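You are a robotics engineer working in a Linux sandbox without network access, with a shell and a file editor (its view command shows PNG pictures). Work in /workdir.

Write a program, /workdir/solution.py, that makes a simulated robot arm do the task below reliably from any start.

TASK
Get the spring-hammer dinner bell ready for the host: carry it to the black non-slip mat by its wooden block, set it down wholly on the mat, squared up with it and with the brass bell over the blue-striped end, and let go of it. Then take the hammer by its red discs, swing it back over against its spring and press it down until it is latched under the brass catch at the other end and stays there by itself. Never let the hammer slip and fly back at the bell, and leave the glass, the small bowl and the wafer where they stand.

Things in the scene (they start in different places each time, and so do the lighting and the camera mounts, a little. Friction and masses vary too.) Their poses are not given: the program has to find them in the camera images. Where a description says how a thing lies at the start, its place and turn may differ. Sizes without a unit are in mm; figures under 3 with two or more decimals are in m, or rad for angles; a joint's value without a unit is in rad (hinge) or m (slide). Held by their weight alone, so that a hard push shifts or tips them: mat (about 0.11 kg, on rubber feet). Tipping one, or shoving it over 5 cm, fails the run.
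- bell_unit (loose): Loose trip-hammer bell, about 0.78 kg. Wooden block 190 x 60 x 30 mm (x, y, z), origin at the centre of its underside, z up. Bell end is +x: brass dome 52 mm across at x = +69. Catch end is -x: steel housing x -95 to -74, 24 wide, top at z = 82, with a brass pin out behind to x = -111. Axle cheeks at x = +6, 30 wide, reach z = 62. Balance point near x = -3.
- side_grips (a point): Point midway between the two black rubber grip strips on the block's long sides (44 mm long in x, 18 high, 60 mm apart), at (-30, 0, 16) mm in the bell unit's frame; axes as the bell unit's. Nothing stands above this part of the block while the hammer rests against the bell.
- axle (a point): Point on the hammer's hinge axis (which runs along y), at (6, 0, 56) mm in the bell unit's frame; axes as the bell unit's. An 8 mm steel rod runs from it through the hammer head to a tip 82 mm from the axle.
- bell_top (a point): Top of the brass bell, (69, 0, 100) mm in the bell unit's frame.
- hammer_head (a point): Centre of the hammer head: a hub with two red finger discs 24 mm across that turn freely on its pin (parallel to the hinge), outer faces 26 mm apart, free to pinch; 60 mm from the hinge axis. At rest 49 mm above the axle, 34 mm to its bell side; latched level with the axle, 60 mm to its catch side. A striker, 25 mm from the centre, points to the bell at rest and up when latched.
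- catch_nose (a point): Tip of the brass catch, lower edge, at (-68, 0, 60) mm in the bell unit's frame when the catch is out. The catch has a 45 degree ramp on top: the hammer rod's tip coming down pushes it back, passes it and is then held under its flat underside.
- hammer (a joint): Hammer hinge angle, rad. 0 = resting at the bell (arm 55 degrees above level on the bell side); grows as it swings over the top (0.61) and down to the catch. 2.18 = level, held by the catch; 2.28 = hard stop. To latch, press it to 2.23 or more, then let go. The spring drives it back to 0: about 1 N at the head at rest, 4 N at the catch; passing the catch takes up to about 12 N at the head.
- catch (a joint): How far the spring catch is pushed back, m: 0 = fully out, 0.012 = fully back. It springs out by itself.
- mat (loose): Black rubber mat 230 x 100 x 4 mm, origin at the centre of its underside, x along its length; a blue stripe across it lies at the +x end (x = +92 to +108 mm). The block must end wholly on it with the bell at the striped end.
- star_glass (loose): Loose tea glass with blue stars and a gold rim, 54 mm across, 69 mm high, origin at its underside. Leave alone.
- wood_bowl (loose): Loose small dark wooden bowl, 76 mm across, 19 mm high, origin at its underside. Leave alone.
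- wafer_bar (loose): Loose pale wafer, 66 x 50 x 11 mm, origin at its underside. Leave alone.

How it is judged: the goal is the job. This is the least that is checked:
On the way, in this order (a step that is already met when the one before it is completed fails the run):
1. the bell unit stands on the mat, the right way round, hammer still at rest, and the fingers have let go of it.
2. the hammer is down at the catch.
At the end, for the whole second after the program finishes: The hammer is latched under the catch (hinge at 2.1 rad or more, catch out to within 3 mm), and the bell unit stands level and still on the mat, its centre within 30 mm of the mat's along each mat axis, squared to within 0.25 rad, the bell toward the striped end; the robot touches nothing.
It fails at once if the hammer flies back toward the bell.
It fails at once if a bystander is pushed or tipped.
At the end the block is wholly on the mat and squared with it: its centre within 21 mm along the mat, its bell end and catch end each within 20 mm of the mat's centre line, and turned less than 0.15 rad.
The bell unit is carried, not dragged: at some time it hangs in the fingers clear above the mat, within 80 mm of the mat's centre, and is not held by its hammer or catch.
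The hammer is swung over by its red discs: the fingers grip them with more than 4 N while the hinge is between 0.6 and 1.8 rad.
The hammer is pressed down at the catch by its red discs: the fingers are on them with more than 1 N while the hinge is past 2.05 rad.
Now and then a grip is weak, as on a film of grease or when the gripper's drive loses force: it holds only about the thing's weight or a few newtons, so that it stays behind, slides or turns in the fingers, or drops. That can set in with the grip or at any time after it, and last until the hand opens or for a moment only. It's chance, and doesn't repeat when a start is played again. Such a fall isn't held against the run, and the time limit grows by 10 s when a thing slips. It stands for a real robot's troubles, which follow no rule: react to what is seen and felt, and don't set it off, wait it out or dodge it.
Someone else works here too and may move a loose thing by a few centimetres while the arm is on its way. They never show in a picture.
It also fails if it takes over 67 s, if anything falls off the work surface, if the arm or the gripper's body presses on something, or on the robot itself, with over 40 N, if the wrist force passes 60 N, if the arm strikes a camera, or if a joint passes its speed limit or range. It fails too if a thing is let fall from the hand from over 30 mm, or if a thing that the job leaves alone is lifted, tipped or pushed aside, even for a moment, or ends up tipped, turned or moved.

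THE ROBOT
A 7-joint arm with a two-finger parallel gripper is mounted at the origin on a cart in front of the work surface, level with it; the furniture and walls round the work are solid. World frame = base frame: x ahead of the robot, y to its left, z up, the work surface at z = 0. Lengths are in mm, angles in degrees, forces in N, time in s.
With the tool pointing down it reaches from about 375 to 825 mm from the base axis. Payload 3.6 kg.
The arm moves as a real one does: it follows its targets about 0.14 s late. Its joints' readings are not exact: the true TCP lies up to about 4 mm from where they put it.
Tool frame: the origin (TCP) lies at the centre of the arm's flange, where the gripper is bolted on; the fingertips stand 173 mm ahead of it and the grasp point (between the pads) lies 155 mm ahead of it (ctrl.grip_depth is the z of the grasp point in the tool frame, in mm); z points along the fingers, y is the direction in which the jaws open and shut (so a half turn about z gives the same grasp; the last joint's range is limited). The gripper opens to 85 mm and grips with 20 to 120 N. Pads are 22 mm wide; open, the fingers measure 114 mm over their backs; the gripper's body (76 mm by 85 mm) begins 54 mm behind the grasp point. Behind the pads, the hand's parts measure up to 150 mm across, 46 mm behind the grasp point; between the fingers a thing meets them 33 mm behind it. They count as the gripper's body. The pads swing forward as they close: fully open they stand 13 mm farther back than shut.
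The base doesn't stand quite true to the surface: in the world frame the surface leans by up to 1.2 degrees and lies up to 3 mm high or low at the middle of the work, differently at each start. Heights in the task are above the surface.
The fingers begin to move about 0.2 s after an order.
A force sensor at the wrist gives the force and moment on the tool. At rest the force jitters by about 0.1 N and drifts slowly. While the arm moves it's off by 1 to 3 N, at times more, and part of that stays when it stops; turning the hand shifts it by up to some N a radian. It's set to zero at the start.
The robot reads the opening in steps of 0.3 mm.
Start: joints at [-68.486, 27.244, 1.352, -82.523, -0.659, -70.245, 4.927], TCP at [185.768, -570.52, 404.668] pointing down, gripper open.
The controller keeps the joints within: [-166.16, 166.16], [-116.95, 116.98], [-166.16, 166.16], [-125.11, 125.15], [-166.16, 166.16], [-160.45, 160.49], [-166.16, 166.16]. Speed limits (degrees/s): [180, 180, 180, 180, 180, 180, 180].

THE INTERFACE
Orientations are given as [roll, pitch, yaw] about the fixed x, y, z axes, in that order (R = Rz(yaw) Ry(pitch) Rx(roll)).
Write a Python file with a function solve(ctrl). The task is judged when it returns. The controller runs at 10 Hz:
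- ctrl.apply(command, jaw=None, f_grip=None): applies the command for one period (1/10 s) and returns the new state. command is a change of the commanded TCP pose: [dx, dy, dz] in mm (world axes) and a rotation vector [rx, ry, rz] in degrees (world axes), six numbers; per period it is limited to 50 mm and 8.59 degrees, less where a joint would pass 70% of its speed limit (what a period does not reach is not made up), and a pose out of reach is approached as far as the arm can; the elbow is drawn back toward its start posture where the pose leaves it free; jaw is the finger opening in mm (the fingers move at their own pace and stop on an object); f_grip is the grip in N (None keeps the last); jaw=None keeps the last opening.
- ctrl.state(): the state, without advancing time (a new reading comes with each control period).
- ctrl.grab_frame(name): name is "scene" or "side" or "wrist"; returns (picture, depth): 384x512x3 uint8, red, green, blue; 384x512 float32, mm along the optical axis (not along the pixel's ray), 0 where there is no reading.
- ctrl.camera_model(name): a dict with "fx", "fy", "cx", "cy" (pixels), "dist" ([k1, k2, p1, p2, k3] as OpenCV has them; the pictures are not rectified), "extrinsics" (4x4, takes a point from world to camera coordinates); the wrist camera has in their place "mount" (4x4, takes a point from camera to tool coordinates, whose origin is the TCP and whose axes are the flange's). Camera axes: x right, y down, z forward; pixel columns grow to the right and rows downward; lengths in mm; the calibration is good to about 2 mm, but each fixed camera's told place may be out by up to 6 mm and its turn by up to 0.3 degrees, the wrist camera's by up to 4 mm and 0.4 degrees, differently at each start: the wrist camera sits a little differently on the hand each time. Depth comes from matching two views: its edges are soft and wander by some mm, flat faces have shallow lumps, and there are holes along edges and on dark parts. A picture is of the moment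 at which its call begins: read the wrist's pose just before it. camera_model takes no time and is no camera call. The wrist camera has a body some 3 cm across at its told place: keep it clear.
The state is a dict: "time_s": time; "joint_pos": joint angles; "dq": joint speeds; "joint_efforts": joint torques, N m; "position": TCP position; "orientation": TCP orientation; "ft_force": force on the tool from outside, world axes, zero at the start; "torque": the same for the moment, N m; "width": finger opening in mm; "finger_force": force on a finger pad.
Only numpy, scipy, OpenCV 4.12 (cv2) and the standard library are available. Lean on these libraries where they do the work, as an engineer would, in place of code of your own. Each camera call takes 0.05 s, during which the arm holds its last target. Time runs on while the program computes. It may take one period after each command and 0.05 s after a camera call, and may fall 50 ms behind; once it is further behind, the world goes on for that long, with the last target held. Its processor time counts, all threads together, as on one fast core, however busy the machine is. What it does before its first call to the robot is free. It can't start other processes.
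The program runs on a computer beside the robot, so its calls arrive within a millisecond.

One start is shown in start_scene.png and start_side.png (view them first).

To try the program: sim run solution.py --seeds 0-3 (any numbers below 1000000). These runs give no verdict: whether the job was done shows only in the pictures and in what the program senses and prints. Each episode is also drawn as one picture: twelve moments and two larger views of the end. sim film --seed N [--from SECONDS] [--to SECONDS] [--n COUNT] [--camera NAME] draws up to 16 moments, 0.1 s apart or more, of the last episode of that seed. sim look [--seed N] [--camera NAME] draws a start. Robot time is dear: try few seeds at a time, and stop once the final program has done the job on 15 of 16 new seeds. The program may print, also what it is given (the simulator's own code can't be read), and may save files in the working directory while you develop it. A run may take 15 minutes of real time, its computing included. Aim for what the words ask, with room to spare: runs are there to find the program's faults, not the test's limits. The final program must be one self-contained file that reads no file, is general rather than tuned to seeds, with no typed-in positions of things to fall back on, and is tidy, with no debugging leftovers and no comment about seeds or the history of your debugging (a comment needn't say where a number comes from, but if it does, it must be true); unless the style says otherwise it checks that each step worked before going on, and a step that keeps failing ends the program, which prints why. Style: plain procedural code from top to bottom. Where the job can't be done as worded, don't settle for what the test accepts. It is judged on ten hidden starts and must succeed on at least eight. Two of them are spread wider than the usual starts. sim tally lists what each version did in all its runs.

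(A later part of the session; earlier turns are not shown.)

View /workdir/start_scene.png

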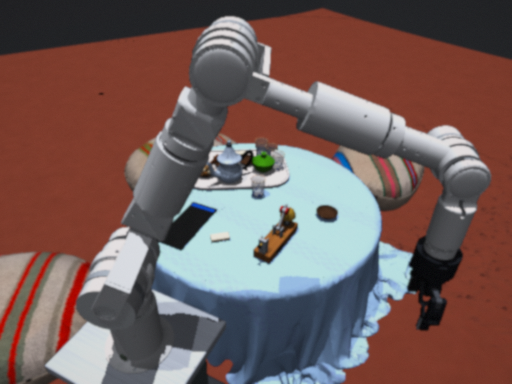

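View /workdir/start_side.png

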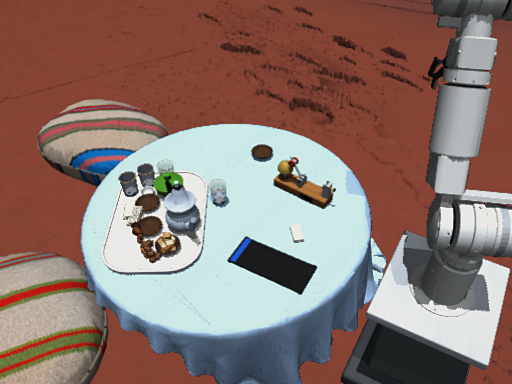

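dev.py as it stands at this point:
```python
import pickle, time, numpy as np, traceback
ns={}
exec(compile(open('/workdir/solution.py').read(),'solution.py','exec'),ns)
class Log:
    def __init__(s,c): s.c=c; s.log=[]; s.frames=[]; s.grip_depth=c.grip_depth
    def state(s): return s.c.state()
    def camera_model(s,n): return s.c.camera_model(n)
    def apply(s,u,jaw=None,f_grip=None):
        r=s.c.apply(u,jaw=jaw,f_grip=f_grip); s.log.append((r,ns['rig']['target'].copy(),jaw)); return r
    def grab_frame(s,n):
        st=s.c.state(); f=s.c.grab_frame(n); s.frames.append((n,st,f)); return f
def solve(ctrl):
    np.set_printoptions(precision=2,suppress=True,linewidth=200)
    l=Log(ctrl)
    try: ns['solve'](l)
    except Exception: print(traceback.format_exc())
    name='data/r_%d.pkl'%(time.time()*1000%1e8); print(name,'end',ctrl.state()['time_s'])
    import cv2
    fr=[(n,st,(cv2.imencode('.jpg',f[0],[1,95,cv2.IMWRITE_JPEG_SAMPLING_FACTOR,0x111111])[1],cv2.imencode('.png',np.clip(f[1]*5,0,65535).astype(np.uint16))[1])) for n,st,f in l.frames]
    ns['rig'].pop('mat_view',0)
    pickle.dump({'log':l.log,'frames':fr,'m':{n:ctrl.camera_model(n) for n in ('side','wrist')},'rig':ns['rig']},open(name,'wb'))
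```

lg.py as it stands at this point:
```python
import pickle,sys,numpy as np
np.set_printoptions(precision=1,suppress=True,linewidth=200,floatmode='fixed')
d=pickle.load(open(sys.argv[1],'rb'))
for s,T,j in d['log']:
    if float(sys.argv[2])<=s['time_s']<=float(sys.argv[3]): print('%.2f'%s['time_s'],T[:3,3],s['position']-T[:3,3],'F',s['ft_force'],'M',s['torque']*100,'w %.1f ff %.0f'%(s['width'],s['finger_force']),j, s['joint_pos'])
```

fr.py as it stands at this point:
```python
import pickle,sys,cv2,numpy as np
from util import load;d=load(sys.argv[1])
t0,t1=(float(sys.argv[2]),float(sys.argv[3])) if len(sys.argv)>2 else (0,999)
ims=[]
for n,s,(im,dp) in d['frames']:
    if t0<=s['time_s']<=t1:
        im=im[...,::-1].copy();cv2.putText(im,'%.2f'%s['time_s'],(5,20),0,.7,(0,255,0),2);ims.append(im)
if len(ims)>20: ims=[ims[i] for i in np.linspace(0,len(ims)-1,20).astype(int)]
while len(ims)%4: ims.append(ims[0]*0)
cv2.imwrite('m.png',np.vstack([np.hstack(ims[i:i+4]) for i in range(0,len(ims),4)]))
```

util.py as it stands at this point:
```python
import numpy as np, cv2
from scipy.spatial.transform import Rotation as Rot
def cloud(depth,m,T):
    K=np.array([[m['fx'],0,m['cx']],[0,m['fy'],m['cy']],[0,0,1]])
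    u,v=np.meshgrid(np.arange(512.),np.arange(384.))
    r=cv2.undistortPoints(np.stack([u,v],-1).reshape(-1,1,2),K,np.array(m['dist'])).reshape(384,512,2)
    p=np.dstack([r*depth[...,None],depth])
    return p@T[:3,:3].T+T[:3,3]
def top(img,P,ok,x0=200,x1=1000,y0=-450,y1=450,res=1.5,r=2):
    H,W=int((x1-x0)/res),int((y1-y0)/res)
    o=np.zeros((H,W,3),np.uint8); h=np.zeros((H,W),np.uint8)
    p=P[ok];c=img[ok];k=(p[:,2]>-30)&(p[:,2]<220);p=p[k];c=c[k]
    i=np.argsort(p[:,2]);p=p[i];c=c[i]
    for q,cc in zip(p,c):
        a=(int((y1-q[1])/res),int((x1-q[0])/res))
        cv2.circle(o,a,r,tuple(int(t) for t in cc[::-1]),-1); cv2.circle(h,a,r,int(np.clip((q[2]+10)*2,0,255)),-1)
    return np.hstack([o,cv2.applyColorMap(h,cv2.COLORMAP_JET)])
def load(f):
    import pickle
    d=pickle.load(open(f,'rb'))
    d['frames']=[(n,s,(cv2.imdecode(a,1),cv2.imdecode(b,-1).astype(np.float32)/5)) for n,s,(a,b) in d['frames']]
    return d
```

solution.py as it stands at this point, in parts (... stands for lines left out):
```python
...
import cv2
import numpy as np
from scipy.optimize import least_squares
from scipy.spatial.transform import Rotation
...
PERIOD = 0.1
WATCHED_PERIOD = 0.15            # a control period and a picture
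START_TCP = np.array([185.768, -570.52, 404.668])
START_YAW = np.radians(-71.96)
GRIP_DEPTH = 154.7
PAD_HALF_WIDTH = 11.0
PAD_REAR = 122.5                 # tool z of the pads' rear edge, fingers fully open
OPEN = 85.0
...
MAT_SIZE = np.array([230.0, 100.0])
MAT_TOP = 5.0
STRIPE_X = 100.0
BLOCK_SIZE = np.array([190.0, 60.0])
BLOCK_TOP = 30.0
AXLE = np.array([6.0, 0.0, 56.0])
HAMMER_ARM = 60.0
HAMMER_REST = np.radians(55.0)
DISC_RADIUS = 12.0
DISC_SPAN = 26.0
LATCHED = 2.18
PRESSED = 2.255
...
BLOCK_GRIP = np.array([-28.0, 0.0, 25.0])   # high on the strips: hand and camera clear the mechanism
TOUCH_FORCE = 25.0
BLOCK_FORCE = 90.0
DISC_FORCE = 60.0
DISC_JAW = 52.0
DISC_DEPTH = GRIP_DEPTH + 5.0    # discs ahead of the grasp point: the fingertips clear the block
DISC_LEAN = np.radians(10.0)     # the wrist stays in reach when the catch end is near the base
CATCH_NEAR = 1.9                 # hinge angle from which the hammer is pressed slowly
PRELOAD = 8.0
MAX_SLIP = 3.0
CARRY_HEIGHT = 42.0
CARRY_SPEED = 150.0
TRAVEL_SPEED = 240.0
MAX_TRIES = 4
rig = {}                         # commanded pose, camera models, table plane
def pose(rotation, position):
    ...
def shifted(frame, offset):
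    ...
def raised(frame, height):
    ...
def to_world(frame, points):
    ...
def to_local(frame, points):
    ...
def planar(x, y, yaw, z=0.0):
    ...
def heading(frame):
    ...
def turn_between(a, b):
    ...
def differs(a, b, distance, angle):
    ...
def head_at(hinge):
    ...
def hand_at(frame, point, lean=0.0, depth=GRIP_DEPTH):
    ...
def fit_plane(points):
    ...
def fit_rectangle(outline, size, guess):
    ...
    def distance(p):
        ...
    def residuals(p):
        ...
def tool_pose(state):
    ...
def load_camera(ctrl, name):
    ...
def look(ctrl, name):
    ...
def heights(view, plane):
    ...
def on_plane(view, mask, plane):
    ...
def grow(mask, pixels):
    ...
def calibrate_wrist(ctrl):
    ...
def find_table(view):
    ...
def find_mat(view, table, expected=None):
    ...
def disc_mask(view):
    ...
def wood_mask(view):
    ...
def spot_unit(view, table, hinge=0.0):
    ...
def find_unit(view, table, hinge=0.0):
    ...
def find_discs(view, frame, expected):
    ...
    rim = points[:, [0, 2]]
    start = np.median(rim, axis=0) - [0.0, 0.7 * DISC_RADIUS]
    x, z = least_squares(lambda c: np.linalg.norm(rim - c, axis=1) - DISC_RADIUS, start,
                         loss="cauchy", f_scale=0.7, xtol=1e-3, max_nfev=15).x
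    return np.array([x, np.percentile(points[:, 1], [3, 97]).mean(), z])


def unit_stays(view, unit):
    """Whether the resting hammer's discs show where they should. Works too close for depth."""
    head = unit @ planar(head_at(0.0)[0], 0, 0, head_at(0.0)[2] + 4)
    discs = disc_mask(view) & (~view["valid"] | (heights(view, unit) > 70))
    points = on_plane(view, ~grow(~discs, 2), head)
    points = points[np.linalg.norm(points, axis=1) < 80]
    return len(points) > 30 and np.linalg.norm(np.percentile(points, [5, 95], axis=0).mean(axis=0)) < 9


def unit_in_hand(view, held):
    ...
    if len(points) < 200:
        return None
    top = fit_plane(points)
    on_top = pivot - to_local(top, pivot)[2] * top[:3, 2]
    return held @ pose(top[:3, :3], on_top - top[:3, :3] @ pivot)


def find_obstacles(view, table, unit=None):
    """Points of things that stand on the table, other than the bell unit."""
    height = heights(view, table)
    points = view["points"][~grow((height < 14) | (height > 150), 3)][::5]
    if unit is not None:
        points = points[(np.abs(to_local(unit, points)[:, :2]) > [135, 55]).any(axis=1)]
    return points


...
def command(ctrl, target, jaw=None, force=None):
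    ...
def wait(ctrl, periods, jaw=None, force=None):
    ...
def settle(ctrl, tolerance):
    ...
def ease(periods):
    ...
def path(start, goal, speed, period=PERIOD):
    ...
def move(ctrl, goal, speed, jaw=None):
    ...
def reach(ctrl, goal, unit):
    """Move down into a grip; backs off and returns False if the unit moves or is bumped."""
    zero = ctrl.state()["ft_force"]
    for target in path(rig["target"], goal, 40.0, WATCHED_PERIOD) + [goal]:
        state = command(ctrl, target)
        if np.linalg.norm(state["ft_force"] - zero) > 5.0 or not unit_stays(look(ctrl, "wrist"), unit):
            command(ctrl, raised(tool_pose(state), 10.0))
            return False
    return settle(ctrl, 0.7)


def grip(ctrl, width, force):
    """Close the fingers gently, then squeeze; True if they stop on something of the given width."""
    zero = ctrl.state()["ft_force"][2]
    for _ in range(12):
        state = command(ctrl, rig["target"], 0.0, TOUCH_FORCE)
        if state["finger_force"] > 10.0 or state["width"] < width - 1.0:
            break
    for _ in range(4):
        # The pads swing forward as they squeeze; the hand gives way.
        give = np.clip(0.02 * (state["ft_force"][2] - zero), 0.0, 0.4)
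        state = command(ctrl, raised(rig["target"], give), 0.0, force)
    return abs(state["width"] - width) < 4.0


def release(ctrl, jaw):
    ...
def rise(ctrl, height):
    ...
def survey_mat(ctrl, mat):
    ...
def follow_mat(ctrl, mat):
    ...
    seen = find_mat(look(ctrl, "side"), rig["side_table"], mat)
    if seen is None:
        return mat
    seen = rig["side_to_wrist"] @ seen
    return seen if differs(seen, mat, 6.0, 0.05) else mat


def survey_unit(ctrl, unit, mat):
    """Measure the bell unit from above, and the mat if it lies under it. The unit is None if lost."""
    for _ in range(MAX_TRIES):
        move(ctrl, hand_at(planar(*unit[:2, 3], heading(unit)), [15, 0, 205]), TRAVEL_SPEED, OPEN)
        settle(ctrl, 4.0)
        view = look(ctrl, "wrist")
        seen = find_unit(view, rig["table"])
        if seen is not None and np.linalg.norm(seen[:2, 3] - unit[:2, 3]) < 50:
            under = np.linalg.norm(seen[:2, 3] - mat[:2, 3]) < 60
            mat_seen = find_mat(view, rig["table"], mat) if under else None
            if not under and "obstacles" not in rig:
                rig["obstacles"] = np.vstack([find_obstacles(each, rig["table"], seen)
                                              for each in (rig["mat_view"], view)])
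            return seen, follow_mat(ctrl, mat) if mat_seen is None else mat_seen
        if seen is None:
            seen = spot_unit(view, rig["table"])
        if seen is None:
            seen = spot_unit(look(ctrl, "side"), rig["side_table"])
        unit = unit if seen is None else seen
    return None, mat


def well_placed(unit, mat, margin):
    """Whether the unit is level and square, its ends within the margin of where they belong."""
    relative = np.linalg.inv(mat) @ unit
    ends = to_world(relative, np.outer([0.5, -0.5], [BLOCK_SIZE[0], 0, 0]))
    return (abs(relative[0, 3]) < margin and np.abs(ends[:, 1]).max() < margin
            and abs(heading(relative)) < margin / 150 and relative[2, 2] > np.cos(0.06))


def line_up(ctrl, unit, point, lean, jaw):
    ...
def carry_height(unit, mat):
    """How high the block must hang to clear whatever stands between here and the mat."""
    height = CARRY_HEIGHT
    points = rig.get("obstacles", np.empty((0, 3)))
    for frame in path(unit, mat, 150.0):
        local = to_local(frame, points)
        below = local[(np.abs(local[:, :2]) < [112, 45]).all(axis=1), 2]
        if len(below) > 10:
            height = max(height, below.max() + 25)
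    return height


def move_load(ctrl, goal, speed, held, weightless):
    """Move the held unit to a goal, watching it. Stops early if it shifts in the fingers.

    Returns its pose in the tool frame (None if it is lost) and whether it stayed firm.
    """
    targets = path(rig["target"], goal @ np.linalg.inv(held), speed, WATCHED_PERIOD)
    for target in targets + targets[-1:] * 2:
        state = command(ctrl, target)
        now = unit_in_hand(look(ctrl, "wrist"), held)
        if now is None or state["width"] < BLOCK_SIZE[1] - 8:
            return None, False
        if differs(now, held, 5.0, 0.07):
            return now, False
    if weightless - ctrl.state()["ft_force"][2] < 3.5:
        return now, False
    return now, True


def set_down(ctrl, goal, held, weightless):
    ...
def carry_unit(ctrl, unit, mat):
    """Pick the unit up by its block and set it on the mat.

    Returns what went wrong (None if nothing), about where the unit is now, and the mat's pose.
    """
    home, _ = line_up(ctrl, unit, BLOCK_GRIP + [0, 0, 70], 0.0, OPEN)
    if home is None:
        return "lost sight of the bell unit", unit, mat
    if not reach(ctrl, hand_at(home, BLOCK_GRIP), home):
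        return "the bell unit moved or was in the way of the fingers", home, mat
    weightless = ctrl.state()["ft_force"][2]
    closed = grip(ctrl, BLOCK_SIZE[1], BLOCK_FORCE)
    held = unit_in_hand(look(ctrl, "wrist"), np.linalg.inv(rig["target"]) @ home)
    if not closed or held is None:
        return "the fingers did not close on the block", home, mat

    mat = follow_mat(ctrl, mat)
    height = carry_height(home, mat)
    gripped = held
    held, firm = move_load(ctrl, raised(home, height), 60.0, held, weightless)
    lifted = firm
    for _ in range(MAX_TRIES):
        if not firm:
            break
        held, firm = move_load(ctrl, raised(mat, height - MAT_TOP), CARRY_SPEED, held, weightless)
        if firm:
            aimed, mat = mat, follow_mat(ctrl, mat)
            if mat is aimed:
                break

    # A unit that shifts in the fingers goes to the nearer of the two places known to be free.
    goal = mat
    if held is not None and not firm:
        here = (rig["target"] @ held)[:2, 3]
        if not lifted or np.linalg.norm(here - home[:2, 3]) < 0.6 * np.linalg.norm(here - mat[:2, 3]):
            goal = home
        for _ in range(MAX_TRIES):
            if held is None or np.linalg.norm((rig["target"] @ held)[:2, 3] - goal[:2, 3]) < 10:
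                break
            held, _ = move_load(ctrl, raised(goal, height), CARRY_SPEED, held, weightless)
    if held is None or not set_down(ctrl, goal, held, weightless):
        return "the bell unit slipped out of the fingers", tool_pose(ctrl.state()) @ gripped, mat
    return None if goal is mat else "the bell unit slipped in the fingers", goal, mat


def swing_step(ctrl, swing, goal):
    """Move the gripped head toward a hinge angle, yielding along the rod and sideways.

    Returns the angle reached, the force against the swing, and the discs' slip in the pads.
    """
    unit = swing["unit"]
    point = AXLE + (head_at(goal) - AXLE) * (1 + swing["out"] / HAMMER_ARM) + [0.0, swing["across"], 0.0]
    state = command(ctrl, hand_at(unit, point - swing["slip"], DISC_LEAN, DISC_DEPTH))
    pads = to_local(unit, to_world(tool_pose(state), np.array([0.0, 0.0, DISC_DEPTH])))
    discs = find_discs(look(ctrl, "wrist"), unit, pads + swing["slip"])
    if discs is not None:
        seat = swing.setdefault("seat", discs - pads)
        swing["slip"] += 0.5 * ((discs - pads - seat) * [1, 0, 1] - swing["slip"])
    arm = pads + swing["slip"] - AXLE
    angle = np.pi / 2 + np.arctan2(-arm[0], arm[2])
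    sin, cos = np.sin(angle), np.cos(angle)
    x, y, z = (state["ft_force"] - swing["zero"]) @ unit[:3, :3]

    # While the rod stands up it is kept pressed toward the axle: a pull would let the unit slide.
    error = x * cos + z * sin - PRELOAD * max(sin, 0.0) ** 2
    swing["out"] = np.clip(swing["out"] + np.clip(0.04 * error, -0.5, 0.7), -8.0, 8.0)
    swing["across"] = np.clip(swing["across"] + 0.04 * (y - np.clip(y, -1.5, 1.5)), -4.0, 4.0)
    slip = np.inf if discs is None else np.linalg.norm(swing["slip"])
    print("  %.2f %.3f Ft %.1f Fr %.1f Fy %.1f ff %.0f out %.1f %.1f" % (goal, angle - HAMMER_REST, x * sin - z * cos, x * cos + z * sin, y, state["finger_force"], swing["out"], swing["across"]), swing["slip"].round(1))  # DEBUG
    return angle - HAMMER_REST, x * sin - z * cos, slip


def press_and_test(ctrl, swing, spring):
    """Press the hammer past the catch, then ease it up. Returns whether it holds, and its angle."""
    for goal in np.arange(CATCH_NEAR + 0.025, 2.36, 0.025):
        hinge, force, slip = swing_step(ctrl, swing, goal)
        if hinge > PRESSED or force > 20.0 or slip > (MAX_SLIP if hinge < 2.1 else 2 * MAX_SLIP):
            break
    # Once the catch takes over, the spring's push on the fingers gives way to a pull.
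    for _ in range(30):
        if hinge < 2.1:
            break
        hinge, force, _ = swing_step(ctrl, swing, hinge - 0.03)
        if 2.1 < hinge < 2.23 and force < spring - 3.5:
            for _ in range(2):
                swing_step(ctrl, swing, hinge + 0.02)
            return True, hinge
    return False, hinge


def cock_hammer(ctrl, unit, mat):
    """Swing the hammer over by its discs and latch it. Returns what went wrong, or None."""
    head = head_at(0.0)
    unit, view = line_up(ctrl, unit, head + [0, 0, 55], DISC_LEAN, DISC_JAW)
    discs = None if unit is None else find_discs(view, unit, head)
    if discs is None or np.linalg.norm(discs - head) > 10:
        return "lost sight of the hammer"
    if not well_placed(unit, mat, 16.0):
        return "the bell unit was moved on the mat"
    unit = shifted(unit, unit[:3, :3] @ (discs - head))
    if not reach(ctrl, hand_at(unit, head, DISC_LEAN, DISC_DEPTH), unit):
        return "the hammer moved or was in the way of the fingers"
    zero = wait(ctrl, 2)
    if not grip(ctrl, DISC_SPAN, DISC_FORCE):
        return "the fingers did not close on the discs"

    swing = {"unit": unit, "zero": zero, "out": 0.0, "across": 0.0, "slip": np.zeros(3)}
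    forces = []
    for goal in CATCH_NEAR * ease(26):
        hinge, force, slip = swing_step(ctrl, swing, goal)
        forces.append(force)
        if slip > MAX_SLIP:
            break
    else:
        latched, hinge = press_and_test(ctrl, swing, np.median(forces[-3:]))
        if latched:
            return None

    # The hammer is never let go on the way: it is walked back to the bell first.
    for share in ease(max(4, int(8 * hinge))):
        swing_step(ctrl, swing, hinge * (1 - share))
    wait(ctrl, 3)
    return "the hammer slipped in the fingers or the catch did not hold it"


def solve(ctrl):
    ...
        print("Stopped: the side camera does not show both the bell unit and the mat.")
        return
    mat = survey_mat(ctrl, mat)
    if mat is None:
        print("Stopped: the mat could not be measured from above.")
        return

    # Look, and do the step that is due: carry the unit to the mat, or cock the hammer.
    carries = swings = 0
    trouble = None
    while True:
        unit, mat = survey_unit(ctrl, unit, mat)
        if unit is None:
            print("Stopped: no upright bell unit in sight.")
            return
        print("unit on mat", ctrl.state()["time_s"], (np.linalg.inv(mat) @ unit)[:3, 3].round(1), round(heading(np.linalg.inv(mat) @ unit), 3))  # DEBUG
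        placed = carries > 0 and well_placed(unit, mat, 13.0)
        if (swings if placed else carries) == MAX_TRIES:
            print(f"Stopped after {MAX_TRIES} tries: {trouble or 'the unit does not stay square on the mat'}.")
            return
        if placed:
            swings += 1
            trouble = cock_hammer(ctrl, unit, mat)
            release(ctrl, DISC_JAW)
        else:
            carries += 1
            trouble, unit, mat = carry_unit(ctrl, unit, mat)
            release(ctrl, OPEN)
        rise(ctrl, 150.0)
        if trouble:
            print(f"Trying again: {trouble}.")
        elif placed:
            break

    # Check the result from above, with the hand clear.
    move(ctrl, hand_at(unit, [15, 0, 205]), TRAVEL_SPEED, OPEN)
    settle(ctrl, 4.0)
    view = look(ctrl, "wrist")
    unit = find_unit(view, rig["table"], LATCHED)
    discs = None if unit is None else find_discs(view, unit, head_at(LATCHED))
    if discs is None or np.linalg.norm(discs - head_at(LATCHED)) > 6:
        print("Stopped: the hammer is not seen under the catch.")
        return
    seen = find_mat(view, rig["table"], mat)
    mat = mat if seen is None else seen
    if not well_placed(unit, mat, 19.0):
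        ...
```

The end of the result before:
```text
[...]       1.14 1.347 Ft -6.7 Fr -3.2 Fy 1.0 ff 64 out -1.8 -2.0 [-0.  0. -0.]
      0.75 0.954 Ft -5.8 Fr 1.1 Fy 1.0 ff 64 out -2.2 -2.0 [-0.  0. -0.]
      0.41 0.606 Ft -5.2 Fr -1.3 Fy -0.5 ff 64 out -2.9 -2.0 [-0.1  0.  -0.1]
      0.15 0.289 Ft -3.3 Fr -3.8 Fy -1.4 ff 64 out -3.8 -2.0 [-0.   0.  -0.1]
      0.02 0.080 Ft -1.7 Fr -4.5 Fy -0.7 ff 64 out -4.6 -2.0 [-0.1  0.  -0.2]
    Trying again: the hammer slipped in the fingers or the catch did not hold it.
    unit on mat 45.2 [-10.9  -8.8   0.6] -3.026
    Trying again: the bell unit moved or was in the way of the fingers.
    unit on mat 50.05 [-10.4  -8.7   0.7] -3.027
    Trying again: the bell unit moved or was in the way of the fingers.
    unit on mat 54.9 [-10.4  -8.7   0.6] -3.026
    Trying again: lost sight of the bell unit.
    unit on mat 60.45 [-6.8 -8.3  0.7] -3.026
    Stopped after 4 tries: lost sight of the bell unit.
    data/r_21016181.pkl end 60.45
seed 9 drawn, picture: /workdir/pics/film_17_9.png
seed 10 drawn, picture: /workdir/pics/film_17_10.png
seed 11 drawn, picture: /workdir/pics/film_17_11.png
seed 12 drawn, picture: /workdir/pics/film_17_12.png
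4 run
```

```bash
cd /workdir; python3 - <<'E'
s=open('/workdir/solution.py').read()
def rep(a,b):
    global s
    assert s.count(a)==1,a
    s=s.replace(a,b)
def cut(a,b,new):
    global s
    i=s.index(a);j=s.index(b) if b else len(s);s=s[:i]+new+s[j:]
cut("    for _ in range(30):\n        if hinge < 2.1","def cock_hammer(",'''    for goal in np.r_[[LATCHED + 0.015] * 3, np.arange(LATCHED, 1.9, -0.012)]:
        if hinge < 2.08:
            break
        hinge, force, _ = swing_step(ctrl, swing, goal)
        if hinge < 2.23 and force < spring - 3.5:
            for _ in range(3):
                swing_step(ctrl, swing, LATCHED + 0.04)
            return True, hinge
    return False, hinge


''')
cut("def survey_unit(","def well_placed(",'''def survey_unit(ctrl, unit, mat):
    """Look from above. Returns the unit's pose (None if lost), its hinge angle and the mat's pose."""
    for _ in range(MAX_TRIES):
        move(ctrl, hand_at(planar(*unit[:2, 3], heading(unit)), [15, 0, 205]), TRAVEL_SPEED, OPEN)
        settle(ctrl, 4.0)
        view = look(ctrl, "wrist")
        seen, hinge = find_unit_and_hammer(view, rig["table"])
        if seen is not None and np.linalg.norm(seen[:2, 3] - unit[:2, 3]) < 50:
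            under = np.linalg.norm(seen[:2, 3] - mat[:2, 3]) < 60
            mat_seen = find_mat(view, rig["table"], mat) if under else None
            if "obstacles" not in rig:
                rig["obstacles"] = np.vstack([find_obstacles(each, rig["table"], seen)
                                              for each in (rig["mat_view"], view)])
            return seen, hinge, follow_mat(ctrl, mat) if mat_seen is None else mat_seen
        if seen is None:
            seen = spot_unit(view, rig["table"])
        if seen is None:
            seen = spot_unit(look(ctrl, "side"), rig["side_table"])
        unit = unit if seen is None else seen
    return None, None, mat


''')
rep("def unit_stays(",'''def find_unit_and_hammer(view, table):
    """The unit's pose and the hinge angle, at rest or latched, that agrees with the discs seen."""
    for hinge in (0.0, LATCHED):
        unit = find_unit(view, table, hinge)
        discs = None if unit is None else find_discs(view, unit, head_at(hinge))
        if discs is not None and np.linalg.norm(discs - head_at(hinge)) < 9:
            return unit, hinge
    return None, None


def unit_stays(''')
cut("    # Look, and do the step that is due",None,'''    # Look, and do the step that is due: carry the unit to the mat, or cock the hammer.
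    carries = swings = 0
    trouble = None
    while True:
        unit, hinge, mat = survey_unit(ctrl, unit, mat)
        if unit is None:
            print("Stopped: no upright bell unit in sight.")
            return
        print("unit on mat", ctrl.state()["time_s"], (np.linalg.inv(mat) @ unit)[:3, 3].round(1), round(heading(np.linalg.inv(mat) @ unit), 3))  # DEBUG
        if hinge == LATCHED:
            break
        placed = carries > 0 and well_placed(unit, mat, 13.0)
        if (swings if placed else carries) == MAX_TRIES:
            print(f"Stopped after {MAX_TRIES} tries: {trouble or 'the step did not last'}.")
            return
        if placed:
            swings += 1
            trouble = cock_hammer(ctrl, unit, mat)
            release(ctrl, DISC_JAW)
        else:
            carries += 1
            trouble, unit, mat = carry_unit(ctrl, unit, mat)
            release(ctrl, OPEN)
        if trouble:
            print(f"At {ctrl.state()['time_s']:.1f} s {trouble}.")
        rise(ctrl, 150.0)

    x, y, _ = to_local(mat, unit[:3, 3])
    turn = np.degrees(heading(np.linalg.inv(mat) @ unit))
    print("Done: the hammer is latched." if well_placed(unit, mat, 19.0)
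          else "Stopped: the hammer is latched, but the unit has shifted on the mat.")
    print(f"The block is off the mat's centre by {x:.1f} mm along, {y:.1f} mm across, {turn:.1f} degrees.")
''')
rep("def find_obstacles(view, table, unit=None):","def find_obstacles(view, table, unit):")
rep('''    if unit is not None:
        points = points[(np.abs(to_local(unit, points)[:, :2]) > [135, 55]).any(axis=1)]
    return points
''','''    return points[(np.abs(to_local(unit, points)[:, :2]) > [135, 55]).any(axis=1)]
''')
rep('''rig.get("obstacles", np.empty((0, 3)))''','''rig["obstacles"]''')
rep("    gripped = held\n","    gripped = held\n    print('height', height)  # DEBUG\n")
open('/workdir/solution.py','w').write(s)
E
cat > sm.py <<'E'
import sys,re
sw=[]
def flush():
    global sw
    if sw:
        import numpy as np
        a=np.array(sw);print('      swing n=%d hinge max %.3f last %.3f Ft %.1f..%.1f Fr %.1f..%.1f Fy %.1f..%.1f ff %.0f out %.1f..%.1f slip %.1f'%(len(a),a[:,1].max(),a[-1,1],a[:,2].min(),a[:,2].max(),a[:,3].min(),a[:,3].max(),a[:,4].min(),a[:,4].max(),a[:,5].min(),a[:,6].min(),a[:,6].max(),abs(a[:,8:]).max()))
    sw=[]
for l in open(sys.argv[1]):
    if ' Ft ' in l: sw.append([float(x) for x in re.findall(r'-?\d+\.?\d*',l)])
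    else:
        flush()
        if 'drawn' not in l: print(l.rstrip().replace("(forces smoothed over 0.04 s; joint_speed as a share of its limit)",""))
E
rm data/r_*; sim run dev.py --seeds 12-17 > o.txt; python3 sm.py o.txt
```

```text
seed 12: ran (35.94 s, 0.74 s of it while the program computed)
  peaks : {'wrist_N': 21.66, 'joint_speed': 0.23}
  printed:
    unit on mat 5.0 [-220.6  440.    -9.2] 0.042
    height 42.0
    unit on mat 19.35 [-0.4  2.1  0.5] 0.001
      swing n=55 hinge max 2.282 last 2.177 Ft -6.2..8.8 Fr -5.7..12.4 Fy -4.0..2.5 ff 64 out -0.8..2.0 slip 0.2
    unit on mat 33.9 [-0.3  2.   0.5] 0.011
    Done: the hammer is latched.
    The block is off the mat's centre by -0.3 mm along, 2.0 mm across, 0.6 degrees.
    data/r_21183504.pkl end 33.9
seed 13: ran (32.32 s, 0.57 s of it while the program computed)
  peaks : {'wrist_N': 15.95, 'joint_speed': 0.43}; upsets: ['bell_unit was moved 32 mm at 3.4 s']
  printed:
    unit on mat 4.5 [-52.4 124.9  -3.3] -0.571
    height 42.0
    unit on mat 16.35 [0.1 0.9 0.5] -0.002
      swing n=52 hinge max 2.281 last 2.190 Ft -6.1..11.3 Fr -5.2..14.3 Fy -4.0..3.9 ff 64 out -0.3..1.7 slip 0.2
    unit on mat 30.45 [-0.6  1.9  0.5] -0.008
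    Done: the hammer is latched.
    The block is off the mat's centre by -0.6 mm along, 1.9 mm across, -0.5 degrees.
    data/r_21198732.pkl end 30.45
seed 14: ran (36.13 s, 0.68 s of it while the program computed)
  peaks : {'wrist_N': 18.64, 'joint_speed': 0.29}
  printed:
    unit on mat 6.05 [ 102.9 -380.8   -3.4] 0.205
    height 42.0
    unit on mat 20.1 [-0.9  1.7  0.9] 0.004
      swing n=51 hinge max 2.286 last 2.188 Ft -5.4..8.2 Fr -3.2..11.2 Fy -5.0..3.6 ff 63 out -2.1..0.3 slip 0.2
    unit on mat 34.15 [-2.8  1.   0.8] 0.003
    Done: the hammer is latched.
    The block is off the mat's centre by -2.8 mm along, 1.0 mm across, 0.2 degrees.
    data/r_21194612.pkl end 34.15
seed 15: ran (33.81 s, 0.66 s of it while the program computed)
  peaks : {'wrist_N': 18.92, 'joint_speed': 0.24}
  printed:
    unit on mat 4.6 [ 66.6 243.9  -5. ] -0.016
    height 42.0
    unit on mat 17.6 [-0.2  2.2  1.2] -0.0
      swing n=53 hinge max 2.290 last 2.195 Ft -5.0..8.1 Fr -5.9..7.7 Fy -4.2..2.6 ff 64 out -1.2..0.9 slip 0.2
    unit on mat 31.85 [3.4 1.7 1.2] 0.008
    Done: the hammer is latched.
    The block is off the mat's centre by 3.4 mm along, 1.7 mm across, 0.4 degrees.
    data/r_21279183.pkl end 31.85
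seed 16: ran (42.55 s, 0.8 s of it while the program computed)
  peaks : {'wrist_N': 20.26, 'joint_speed': 0.19}; upsets: ['bell_unit was moved 20 mm at 3.7 s']
  printed:
    unit on mat 4.8 [ 25.3 365.9  -4.8] 0.562
    height 42.0
    At 11.1 s the bell unit slipped out of the fingers.
    unit on mat 13.2 [ 24.8 366.9  -4.8] 0.555
    height 42.0
    unit on mat 26.3 [-0.1  0.9  1.1] 0.005
      swing n=53 hinge max 2.287 last 2.193 Ft -5.5..8.5 Fr -6.7..11.7 Fy -4.2..1.8 ff 64 out -1.4..1.1 slip 0.2
    unit on mat 40.5083 [-0.  -0.3  1. ] 0.012
    Done: the hammer is latched.
    The block is off the mat's centre by -0.0 mm along, -0.3 mm across, 0.7 degrees.
    data/r_21355427.pkl end 40.5083
seed 17: ran (36.7 s, 0.65 s of it while the program computed)
  peaks : {'wrist_N': 19.68, 'joint_speed': 0.26}
  printed:
    unit on mat 6.2 [  76.9 -447.5   -6.2] 0.213
    height 42.0
    unit on mat 19.95 [-3.1  0.6  0.8] 0.003
      swing n=54 hinge max 2.285 last 2.184 Ft -6.1..9.1 Fr -6.2..9.0 Fy -3.4..3.3 ff 64 out -1.0..1.4 slip 0.2
    unit on mat 34.75 [-2.4  2.2  0.7] -0.004
    Done: the hammer is latched.
    The block is off the mat's centre by -2.4 mm along, 2.2 mm across, -0.3 degrees.
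    data/r_21306424.pkl end 34.75
6 run
```

```bash
cd /workdir; python3 lg.py data/r_21355427.pkl 8.5 12 | cut -c1-125; python3 fr.py data/r_21355427.pkl 8.0 13.3
```

View /workdir/m.png

```text
8.50 [456.0 233.9 178.5] [-1.0 -0.6 -0.6] F [-0.1  0.4 -0.2] M [ 1.4 -0.3  0.5] w 85.0 ff 0 None [  30.6   35.0    2.4 -110.4
8.60 [456.0 233.9 178.5] [-0.6 -0.3 -0.3] F [-0.0  0.3  0.3] M [ 1.2 -0.9  0.7] w 85.0 ff 0 None [  30.8   35.1    2.2 -110.3
8.70 [456.0 233.9 178.5] [-0.3 -0.2 -0.2] F [0.0 0.3 0.0] M [ 1.2 -0.1 -0.1] w 85.0 ff 0 None [  30.9   35.1    2.0 -110.2   
8.80 [456.0 233.9 178.5] [-0.1 -0.0 -0.1] F [0.2 0.3 0.1] M [ 1.0 -1.0  0.1] w 85.0 ff 0 None [  31.0   35.1    1.8 -110.1   
8.90 [456.0 233.9 178.5] [ 0.0  0.0 -0.1] F [0.2 0.0 0.0] M [ 0.9 -1.2  0.4] w 85.0 ff 0 0.0 [  31.2   35.2    1.6 -110.0   -
9.00 [456.0 233.9 178.5] [-0.0  0.0 -0.1] F [0.3 0.4 0.0] M [ 0.8 -0.7  0.7] w 85.0 ff 0 0.0 [  31.3   35.2    1.4 -110.0   -
9.10 [456.0 233.9 178.5] [-0.0  0.0 -0.0] F [0.1 0.2 0.1] M [ 0.6 -0.9  0.2] w 72.9 ff 0 0.0 [  31.5   35.2    1.2 -109.9   -
9.20 [456.0 233.9 178.5] [0.0 0.1 0.2] F [-2.9 -1.9  4.6] M [-49.2  64.0  -0.0] w 59.5 ff 25 0.0 [  31.6   35.3    1.1 -109.9
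9.30 [456.0 233.9 178.6] [0.2 0.4 0.6] F [0.1 0.9 5.3] M [18.2  7.5  0.1] w 58.2 ff 99 0.0 [  31.7   35.3    0.9 -109.8   -1.
9.40 [456.0 233.9 178.7] [0.2 0.4 0.5] F [0.2 0.5 4.7] M [ 5.8  3.0 -0.1] w 58.2 ff 99 0.0 [  31.9   35.3    0.7 -109.7   -1.
9.50 [456.0 233.9 178.8] [0.2 0.3 0.0] F [-0.2  0.8  2.7] M [ 5.9 -2.6 -0.7] w 59.5 ff 32 0.0 [  32.0   35.3    0.6 -109.7   
9.60 [456.0 233.9 178.8] [ 0.1  0.3 -0.0] F [-0.2  0.6  2.5] M [-1.2  0.2 -1.5] w 59.5 ff 30 0.0 [  32.1   35.4    0.4 -109.7
9.80 [455.9 233.8 182.8] [ 0.2  0.4 -4.0] F [ 0.3  0.9 -0.5] M [-2.5 -5.7 -0.6] w 59.5 ff 29 None [  32.2   35.4    0.2 -109.
9.95 [455.7 233.4 193.3] [ -0.2   0.2 -12.8] F [ 0.4  1.6 -2.7] M [13.3 -2.0  2.3] w 59.5 ff 28 None [  32.2   35.2    0.1 -1
10.10 [455.4 233.0 206.3] [ -0.2   0.4 -15.1] F [ 0.2  0.5 -2.4] M [8.7 4.3 2.3] w 59.5 ff 17 None [  32.3   34.1    0.0 -109
10.25 [455.5 232.9 202.2] [ 0.1 -0.4  0.9] F [ 0.2 -0.3  0.1] M [-0.2 -1.9  0.7] w 44.2 ff 0 None [  32.3   32.9   -0.1 -109.
10.40 [455.5 232.9 202.2] [-0.1 -0.2  1.2] F [-0.1  0.2 -0.7] M [0.6 0.4 0.6] w 20.4 ff 0 85.0 [  32.3   32.9   -0.2 -109.1  
10.50 [455.5 232.9 202.2] [-0.0 -0.2  1.2] F [ 0.1  0.2 -0.1] M [1.8 0.0 0.4] w 4.3 ff 0 85.0 [  32.4   32.9   -0.2 -109.1   
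10.60 [455.5 232.9 202.2] [-0.1 -0.2  1.3] F [0.2 0.1 0.0] M [ 1.2 -1.1  0.4] w 17.7 ff 0 85.0 [  32.5   32.9   -0.4 -109.1  
10.70 [455.5 232.9 202.2] [-0.2 -0.2  1.4] F [ 0.2  0.2 -0.2] M [ 0.7 -0.5  0.2] w 32.7 ff 0 85.0 [  32.6   32.9   -0.5 -109.
10.80 [455.5 232.9 202.2] [-0.0 -0.0  1.3] F [0.1 0.3 0.1] M [ 1.0 -0.7  0.7] w 47.4 ff 0 85.0 [  32.6   32.9   -0.6 -109.0  
10.90 [455.5 232.9 202.2] [-0.0 -0.0  0.8] F [-0.0  0.4  0.4] M [0.5 0.5 0.4] w 62.2 ff 0 85.0 [  32.7   33.0   -0.7 -109.0  
11.00 [455.5 232.9 202.2] [-0.0 -0.0  0.4] F [ 0.0  0.3 -0.1] M [ 0.8  0.4 -0.7] w 76.1 ff 0 85.0 [  32.8   33.1   -0.8 -109.
11.10 [455.5 232.9 202.2] [-0.0  0.0  0.2] F [ 0.1  0.1 -0.0] M [ 1.3 -0.0 -0.1] w 85.0 ff 0 85.0 [  32.9   33.1   -0.9 -108.
11.20 [455.5 232.9 204.7] [ 0.1  0.0 -2.2] F [0.2 0.6 0.0] M [0.9 0.1 0.5] w 85.0 ff 0 None [  33.0   33.1   -1.0 -108.9    0
11.30 [455.5 232.9 212.0] [ 0.1  0.0 -8.9] F [ 0.4  0.3 -0.9] M [ 1.1 -2.2  1.3] w 85.0 ff 0 None [  33.0   33.1   -1.1 -108.
11.40 [455.5 232.9 223.3] [ -0.2  -0.1 -15.2] F [ 0.5  0.8 -1.3] M [ 0.8 -1.4  0.7] w 85.0 ff 0 None [  33.1   32.7   -1.2 -1
11.50 [455.5 232.9 237.6] [  0.0  -0.0 -18.8] F [ 0.6  0.5 -1.5] M [ 0.9 -0.5  0.2] w 85.0 ff 0 None [  33.2   31.7   -1.3 -1
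11.60 [455.5 232.9 253.5] [  0.2   0.1 -20.8] F [-0.0 -0.1 -0.6] M [ 1.4 -0.7 -0.4] w 85.0 ff 0 None [  33.3   30.4   -1.5 -1
11.70 [455.5 232.9 269.3] [  0.2   0.1 -21.4] F [ 0.6 -0.0 -0.4] M [ 0.7 -0.7  0.1] w 85.0 ff 0 None [  33.4   29.0   -1.6 -1
11.80 [455.5 232.9 283.6] [  0.2   0.2 -20.2] F [ 0.4  0.5 -0.3] M [ 1.9 -1.1  0.3] w 85.0 ff 0 None [  33.5   27.7   -1.7 -1
11.90 [455.5 232.9 294.9] [  0.2   0.2 -17.0] F [0.9 0.8 0.7] M [ 1.4 -0.9  0.5] w 85.0 ff 0 None [  33.5   26.5   -1.8 -105.
12.00 [455.5 232.9 302.2] [  0.1   0.2 -12.2] F [-0.3  0.8  0.3] M [1.2 0.1 0.0] w 85.0 ff 0 None [  33.6   25.5   -1.8 -104.
```

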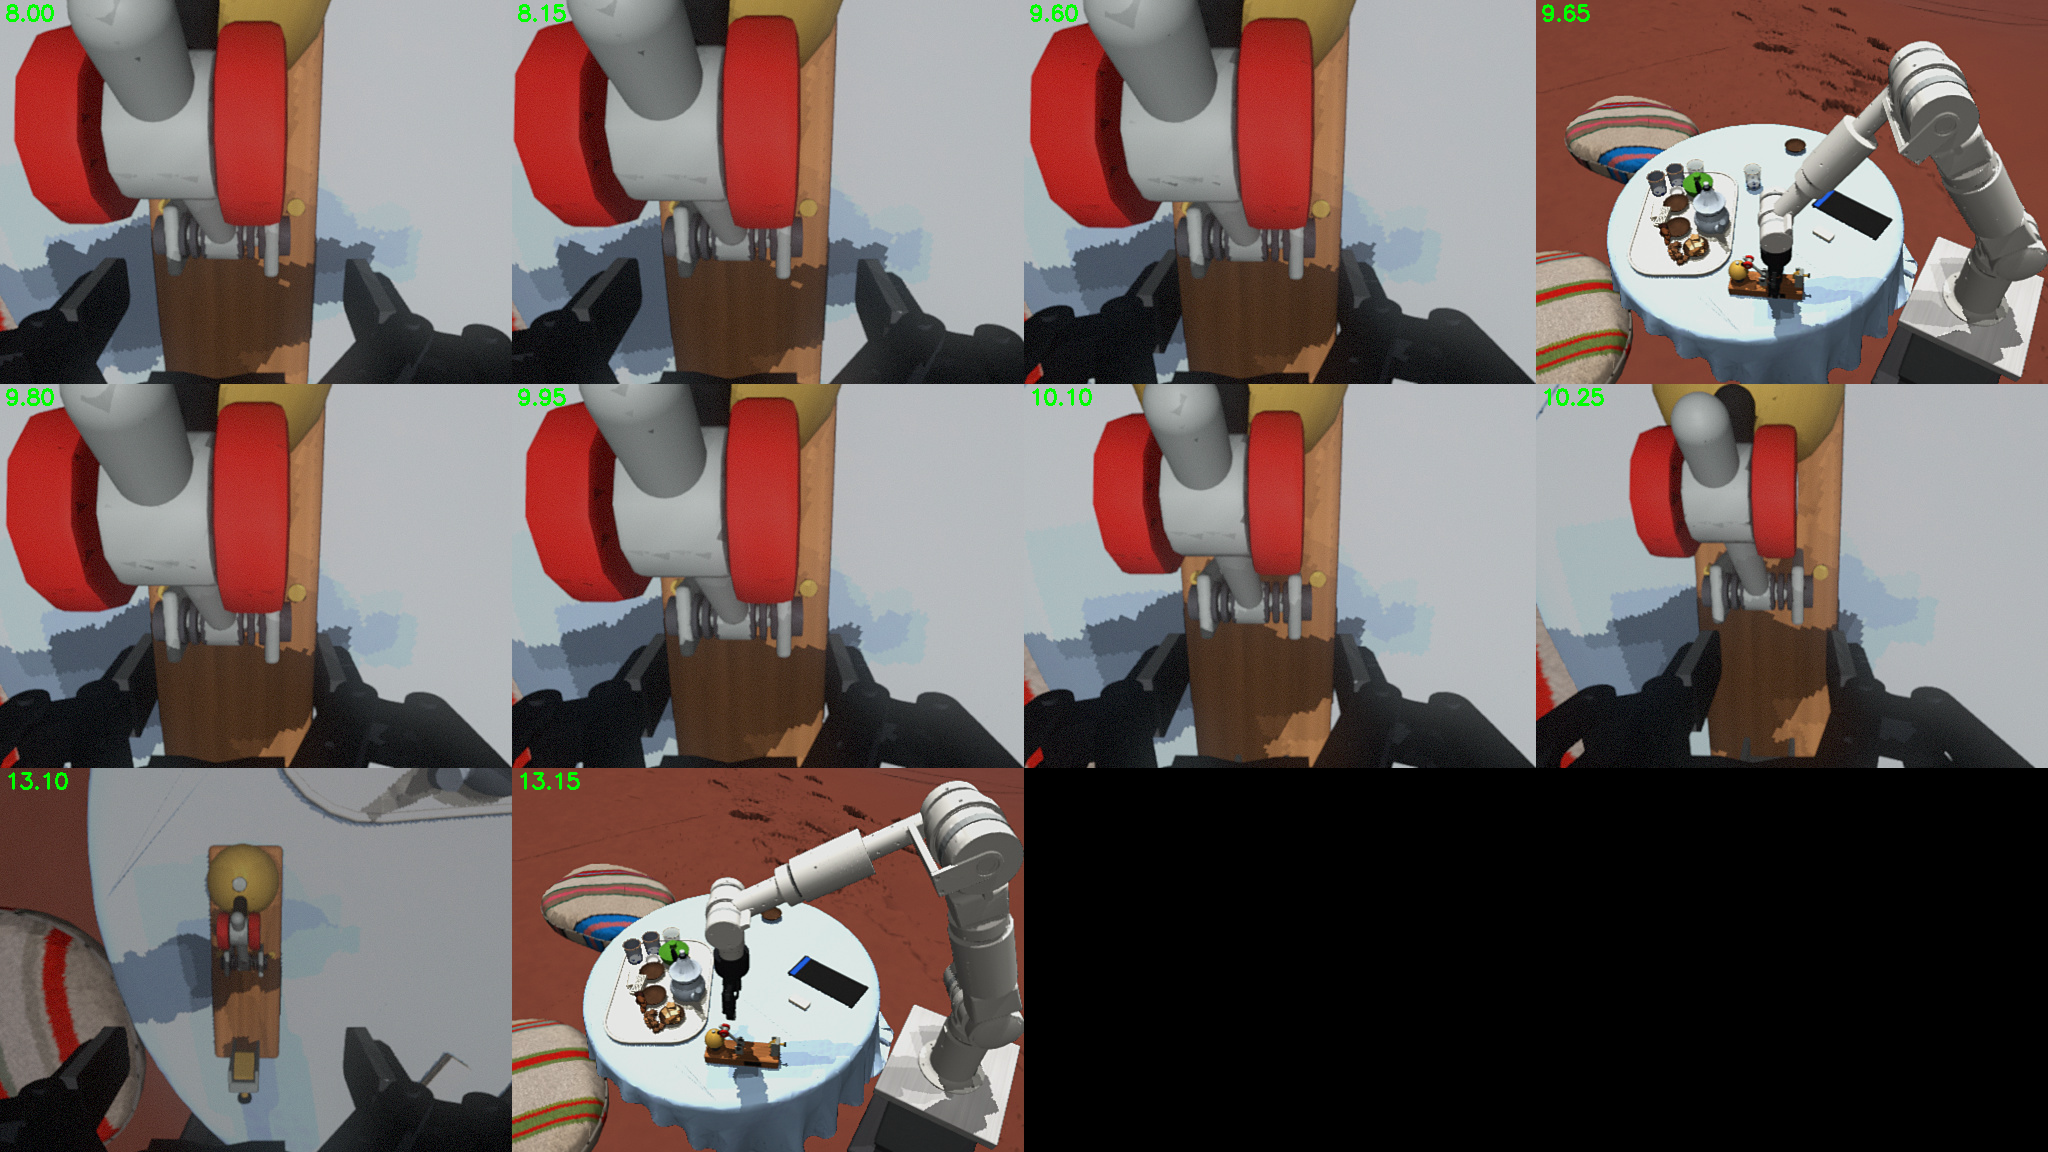

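```bash
cd /workdir; python3 - <<'E'
s=open('/workdir/solution.py').read()
def rep(a,b):
    global s
    assert s.count(a)==1,a
    s=s.replace(a,b)
def cut(a,b,new):
    global s
    i=s.index(a);j=s.index(b) if b else len(s);s=s[:i]+new+s[j:]
rep('''True if they stop on something of the given width."""''','''True if they hold something of the given width firmly."""''')
rep('''    return abs(state["width"] - width) < 4.0
''','''    return abs(state["width"] - width) < 4.0 and state["finger_force"] > 0.6 * force
''')
rep("the fingers did not close on the block","the fingers did not get a firm grip on the block")
rep("the fingers did not close on the discs","the fingers did not get a firm grip on the discs")
rep('''Stops early if it shifts in the fingers.
''','''Stops early if it shifts or bumps.
''')
rep('''        state = command(ctrl, target)
        now = unit_in_hand''','''        state = command(ctrl, target)
        if state["ft_force"][2] - weightless > 10.0 or np.linalg.norm(state["ft_force"][:2]) > 12.0:
            command(ctrl, raised(tool_pose(state), 1.0))
            return held, False
        now = unit_in_hand''')
cut("def swing_step(","def press_and_test(",'''def swing_step(ctrl, swing, goal):
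    """Move the gripped head toward a hinge angle, yielding along the rod and sideways.

    Returns the angle reached, the force against the swing, and whether the grip is sound.
    """
    unit = swing["unit"]
    point = AXLE + (head_at(goal) - AXLE) * (1 + swing["out"] / HAMMER_ARM) + [0.0, swing["across"], 0.0]
    state = command(ctrl, hand_at(unit, point - swing["offset"], DISC_LEAN, DISC_DEPTH))
    pads = to_local(unit, to_world(tool_pose(state), np.array([0.0, 0.0, DISC_DEPTH])))
    discs = find_discs(look(ctrl, "wrist"), unit, pads + swing["slip"])
    if discs is not None:
        seat = swing.setdefault("seat", discs - pads)
        swing["slip"] = (discs - pads - seat) * [1, 0, 1]
    arm = pads + swing["slip"] - AXLE
    angle = np.pi / 2 + np.arctan2(-arm[0], arm[2])
    sin, cos = np.sin(angle), np.cos(angle)
    x, y, z = (state["ft_force"] - swing["zero"]) @ unit[:3, :3]

    # While the rod stands up it is kept pressed toward the axle: a pull would let the unit slide.
    error = x * cos + z * sin - swing["preload"] * max(sin, 0.0) ** 2
    swing["out"] = np.clip(swing["out"] + np.clip(0.04 * error, -0.5, 0.7), -8.0, 8.0)
    swing["across"] = np.clip(swing["across"] + 0.04 * (y - np.clip(y, -1.5, 1.5)), -4.0, 4.0)
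    sound = np.linalg.norm(swing["slip"]) < MAX_SLIP and state["finger_force"] > 0.6 * DISC_FORCE
    print("  %.2f %.3f Ft %.1f Fr %.1f Fy %.1f ff %.0f out %.1f %.1f" % (goal, angle - HAMMER_REST, x * sin - z * cos, x * cos + z * sin, y, state["finger_force"], swing["out"], swing["across"]), swing["slip"].round(1))  # DEBUG
    return angle - HAMMER_REST, x * sin - z * cos, sound


''')
rep('''        hinge, force, slip = swing_step(ctrl, swing, goal)
        if hinge > PRESSED or force > 20.0 or slip > (MAX_SLIP if hinge < 2.1 else 2 * MAX_SLIP):
            break
''','''        hinge, force, sound = swing_step(ctrl, swing, goal)
        if hinge > PRESSED or force > 20.0 or (not sound and hinge < 2.1):
            break
    swing["offset"] = swing["slip"]
''')
rep('''    swing = {"unit": unit, "zero": zero, "out": 0.0, "across": 0.0, "slip": np.zeros(3)}
''','''    # out and across: how far the hand has yielded; slip: of the discs in the pads;
    # offset: the part of the slip that the hand's path allows for.
    swing = {"unit": unit, "zero": zero, "preload": PRELOAD, "out": 0.0, "across": 0.0,
             "slip": np.zeros(3), "offset": np.zeros(3)}
''')
rep('''        hinge, force, slip = swing_step(ctrl, swing, goal)
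        forces.append(force)
        if slip > MAX_SLIP:
''','''        hinge, force, sound = swing_step(ctrl, swing, goal)
        forces.append(force)
        if not sound:
''')
rep('''    for share in ease(max(4, int(8 * hinge))):
        swing_step(ctrl, swing, hinge * (1 - share))
    wait(ctrl, 3)
''','''    swing["offset"], swing["preload"] = swing["slip"], PRELOAD / 2
    for share in ease(4 + int(7 * max(hinge, 0.0))):
        swing_step(ctrl, swing, hinge * (1 - share))
    for _ in range(8):
        if swing_step(ctrl, swing, 0.0)[0] < 0.02:
            break
        swing["offset"] = swing["slip"]
''')
open('/workdir/solution.py','w').write(s)
E
cat > t7.py <<'E'
import glob,numpy as np,solution as S
from util import load
np.set_printoptions(precision=1,suppress=True,linewidth=200)
class C:
    def __init__(s,f): s.f=f
    def state(s): return s.f[1]
    def grab_frame(s,n): return s.f[2]
def sh(T): return None if T is None else np.r_[T[:2,3],np.degrees(S.heading(T))]
for fn in sorted(glob.glob('data/r_*')):
    d=load(fn);S.rig.update(d['rig']);mat=None;o=[]
    for f in d['frames']:
        if f[0]!='side':continue
        v=S.look(C(f),'side');m=S.find_mat(v,S.rig['side_table'],None if mat is None else mat@S.planar(25,-25,.2))
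        if mat is None: mat=m
        else: o.append(None if m is None else sh(np.linalg.inv(mat)@m))
    print(fn,sh(mat),*o,len(S.rig['obstacles']))
E
python3 t7.py
cat > inj.py <<'E'
src=open('/workdir/dev.py').read()
exec(src)
_apply=Log.apply
st={'carry':0,'drops':0,'hold':0,'weak':0,'sw':0}
def apply(s,u,jaw=None,f_grip=None):
    r=s.c.state();start=s.log[0][0]['position'] if s.log else None
    if 56<r['width']<61 and r['finger_force']>50 and r['position'][2]>205 and st['drops']==0 and abs(r['position'][1])<DROP_Y and np.hypot(*u[:2])>8:
        st['drops']=1;print('INJECT drop at',r['time_s'],r['position']);jaw=68.
    r=_apply(s,u,jaw,f_grip)
    if 23<r['width']<27 and r['finger_force']>50:
        st['sw']+=1
        if st['sw']==WEAK_AT: print('INJECT weak',r['time_s']);r=dict(r,finger_force=20.)
    return r
Log.apply=apply
DROP_Y=60;WEAK_AT=22
E
sim run inj.py --seeds 20-22 > o.txt; python3 sm.py o.txt
```

```text
data/r_21183504.pkl [ 555.9 -302.3  -14.8] [-0.1  0.4  0.1] [0.1 0.  0. ] None [-0.1 -0.6 -0.4] 75
data/r_21194612.pkl [457.6 188.1 -12.8] [-0.  -0.1  0.1] [-1.4  0.3  0.2] [ 0.2 -0.9  0.6] [ 0.1 -0.8 -0.3] [ 0.2  0.5 -0.2] 3
data/r_21198732.pkl [460.3 -52.1 -11.2] [0.  0.3 0.1] [ 0.  -0.1 -0.2] [ 0.7  0.7 -0.1] [-0.1 -0.9 -0.6] 138
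data/r_21279183.pkl [ 415.6 -103.    -0.6] [ 0.   0.1 -0. ] [ 0.1  0.1 -0.1] [ 0.2  0.  -0.1] [ 0.5 -0.1  0.1] 0
data/r_21306424.pkl [459.1 189.6  -5.9] [-0.7 -0.2  0.1] [ 0.  0. -0.] [ 0.1  0.  -0.1] [-0.1 -0.4 -0.5] 0
data/r_21355427.pkl [ 408.7 -112.7   -7. ] [ 0.   0.6 -0.5] [-0.  0. -0.] [-0.1  0.1  0.1] [ 0.  0. -0.] [ 0.1  0.1 -0. ] [-0.   0.1 -0.8] 106
seed 20: ran (45.33 s, 0.58 s of it while the program computed)
  peaks : {'wrist_N': 22.26, 'joint_speed': 0.18}; upsets: ['bell_unit was moved 26 mm at 4.4 s']
  printed:
    unit on mat 5.45 [-97.5 545.4 -10.6] 0.647
    height 42.0
    INJECT drop at 12.9 [507.15  58.43 219.06]
    At 13.8 s the bell unit slipped out of the fingers.
    unit on mat 15.85 [-40.  290.3  -5.5] 0.34
    height 42.0
    At 22.6 s the bell unit slipped in the fingers.
    unit on mat 24.85 [-39.4 291.5  -5.6] 0.348
    height 42.0
    At 31.9 s the bell unit slipped in the fingers.
    unit on mat 34.15 [-37.6 291.9  -5.6] 0.348
    height 42.0
    At 41.1 s the bell unit slipped in the fingers.
    unit on mat 43.45 [-36.2 292.1  -5.6] 0.351
    Stopped after 4 tries: the bell unit slipped in the fingers.
    data/r_21565780.pkl end 43.45
seed 21: ran (61.49 s, 1.04 s of it while the program computed)
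  peaks : {'wrist_N': 18.17, 'joint_speed': 0.25}
  printed:
    unit on mat 7.7 [ 119.1 -408.6   -6.2] -0.034
    height 42.0
    INJECT drop at 15.7 [500.51 -47.55 224.79]
    At 16.6 s the bell unit slipped out of the fingers.
    unit on mat 18.65 [  80.  -154.8   -3.9] 0.016
    height 42.0
    unit on mat 31.85 [-0.5 -1.1  0.4] 0.004
      swing n=17 hinge max 1.285 last 1.285 Ft 0.2..3.1 Fr -1.8..11.3 Fy -0.4..3.9 ff 64 out -1.5..-0.2 slip 0.3
    INJECT weak 39.55
      swing n=15 hinge max 1.449 last -0.014 Ft 0.7..2.9 Fr 2.4..6.6 Fy -3.1..1.1 ff 20 out -1.2..-0.1 slip 0.3
    At 42.1 s the hammer slipped in the fingers or the catch did not hold it.
    unit on mat 43.95 [-1.6 -1.9  0.4] -0.001
      swing n=52 hinge max 2.281 last 2.181 Ft -5.1..9.6 Fr -3.8..14.0 Fy -3.7..4.3 ff 63 out -0.6..1.2 slip 0.3
    unit on mat 59.15 [-0.4 -1.7  0.3] -0.004
    Done: the hammer is latched.
    The block is off the mat's centre by -0.4 mm along, -1.7 mm across, -0.2 degrees.
    data/r_21621199.pkl end 59.15
seed 22: ran (55.45 s, 0.9 s of it while the program computed)
  peaks : {'wrist_N': 18.85, 'joint_speed': 0.18}
  printed:
    unit on mat 5.15 [ 18.3 302.6  -4.3] 0.395
    height 42.0
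    INJECT drop at 12.3 [445.53  59.93 218.83]
    At 13.2 s the bell unit slipped out of the fingers.
    unit on mat 15.25 [-0.1 67.9 -0.7] 0.06
    height 42.0
    unit on mat 27.75 [3.5 6.8 1. ] 0.021
      swing n=17 hinge max 1.300 last 1.300 Ft -3.6..3.9 Fr -1.8..13.1 Fy -2.0..0.8 ff 64 out -1.5..0.1 slip 0.2
    INJECT weak 34.25
      swing n=17 hinge max 1.467 last 0.013 Ft -3.4..2.9 Fr -2.5..5.9 Fy -1.3..1.4 ff 20 out -1.0..0.1 slip 0.2
    At 37.1 s the hammer slipped in the fingers or the catch did not hold it.
    unit on mat 38.95 [3.7 6.8 1. ] 0.019
      swing n=53 hinge max 2.273 last 2.186 Ft -5.6..15.3 Fr -4.5..18.6 Fy -3.1..1.7 ff 64 out -1.6..3.5 slip 0.4
    unit on mat 53.3 [4.9 6.2 1. ] 0.014
    Done: the hammer is latched.
    The block is off the mat's centre by 4.9 mm along, 6.2 mm across, 0.8 degrees.
    data/r_21645253.pkl end 53.3
3 run
```

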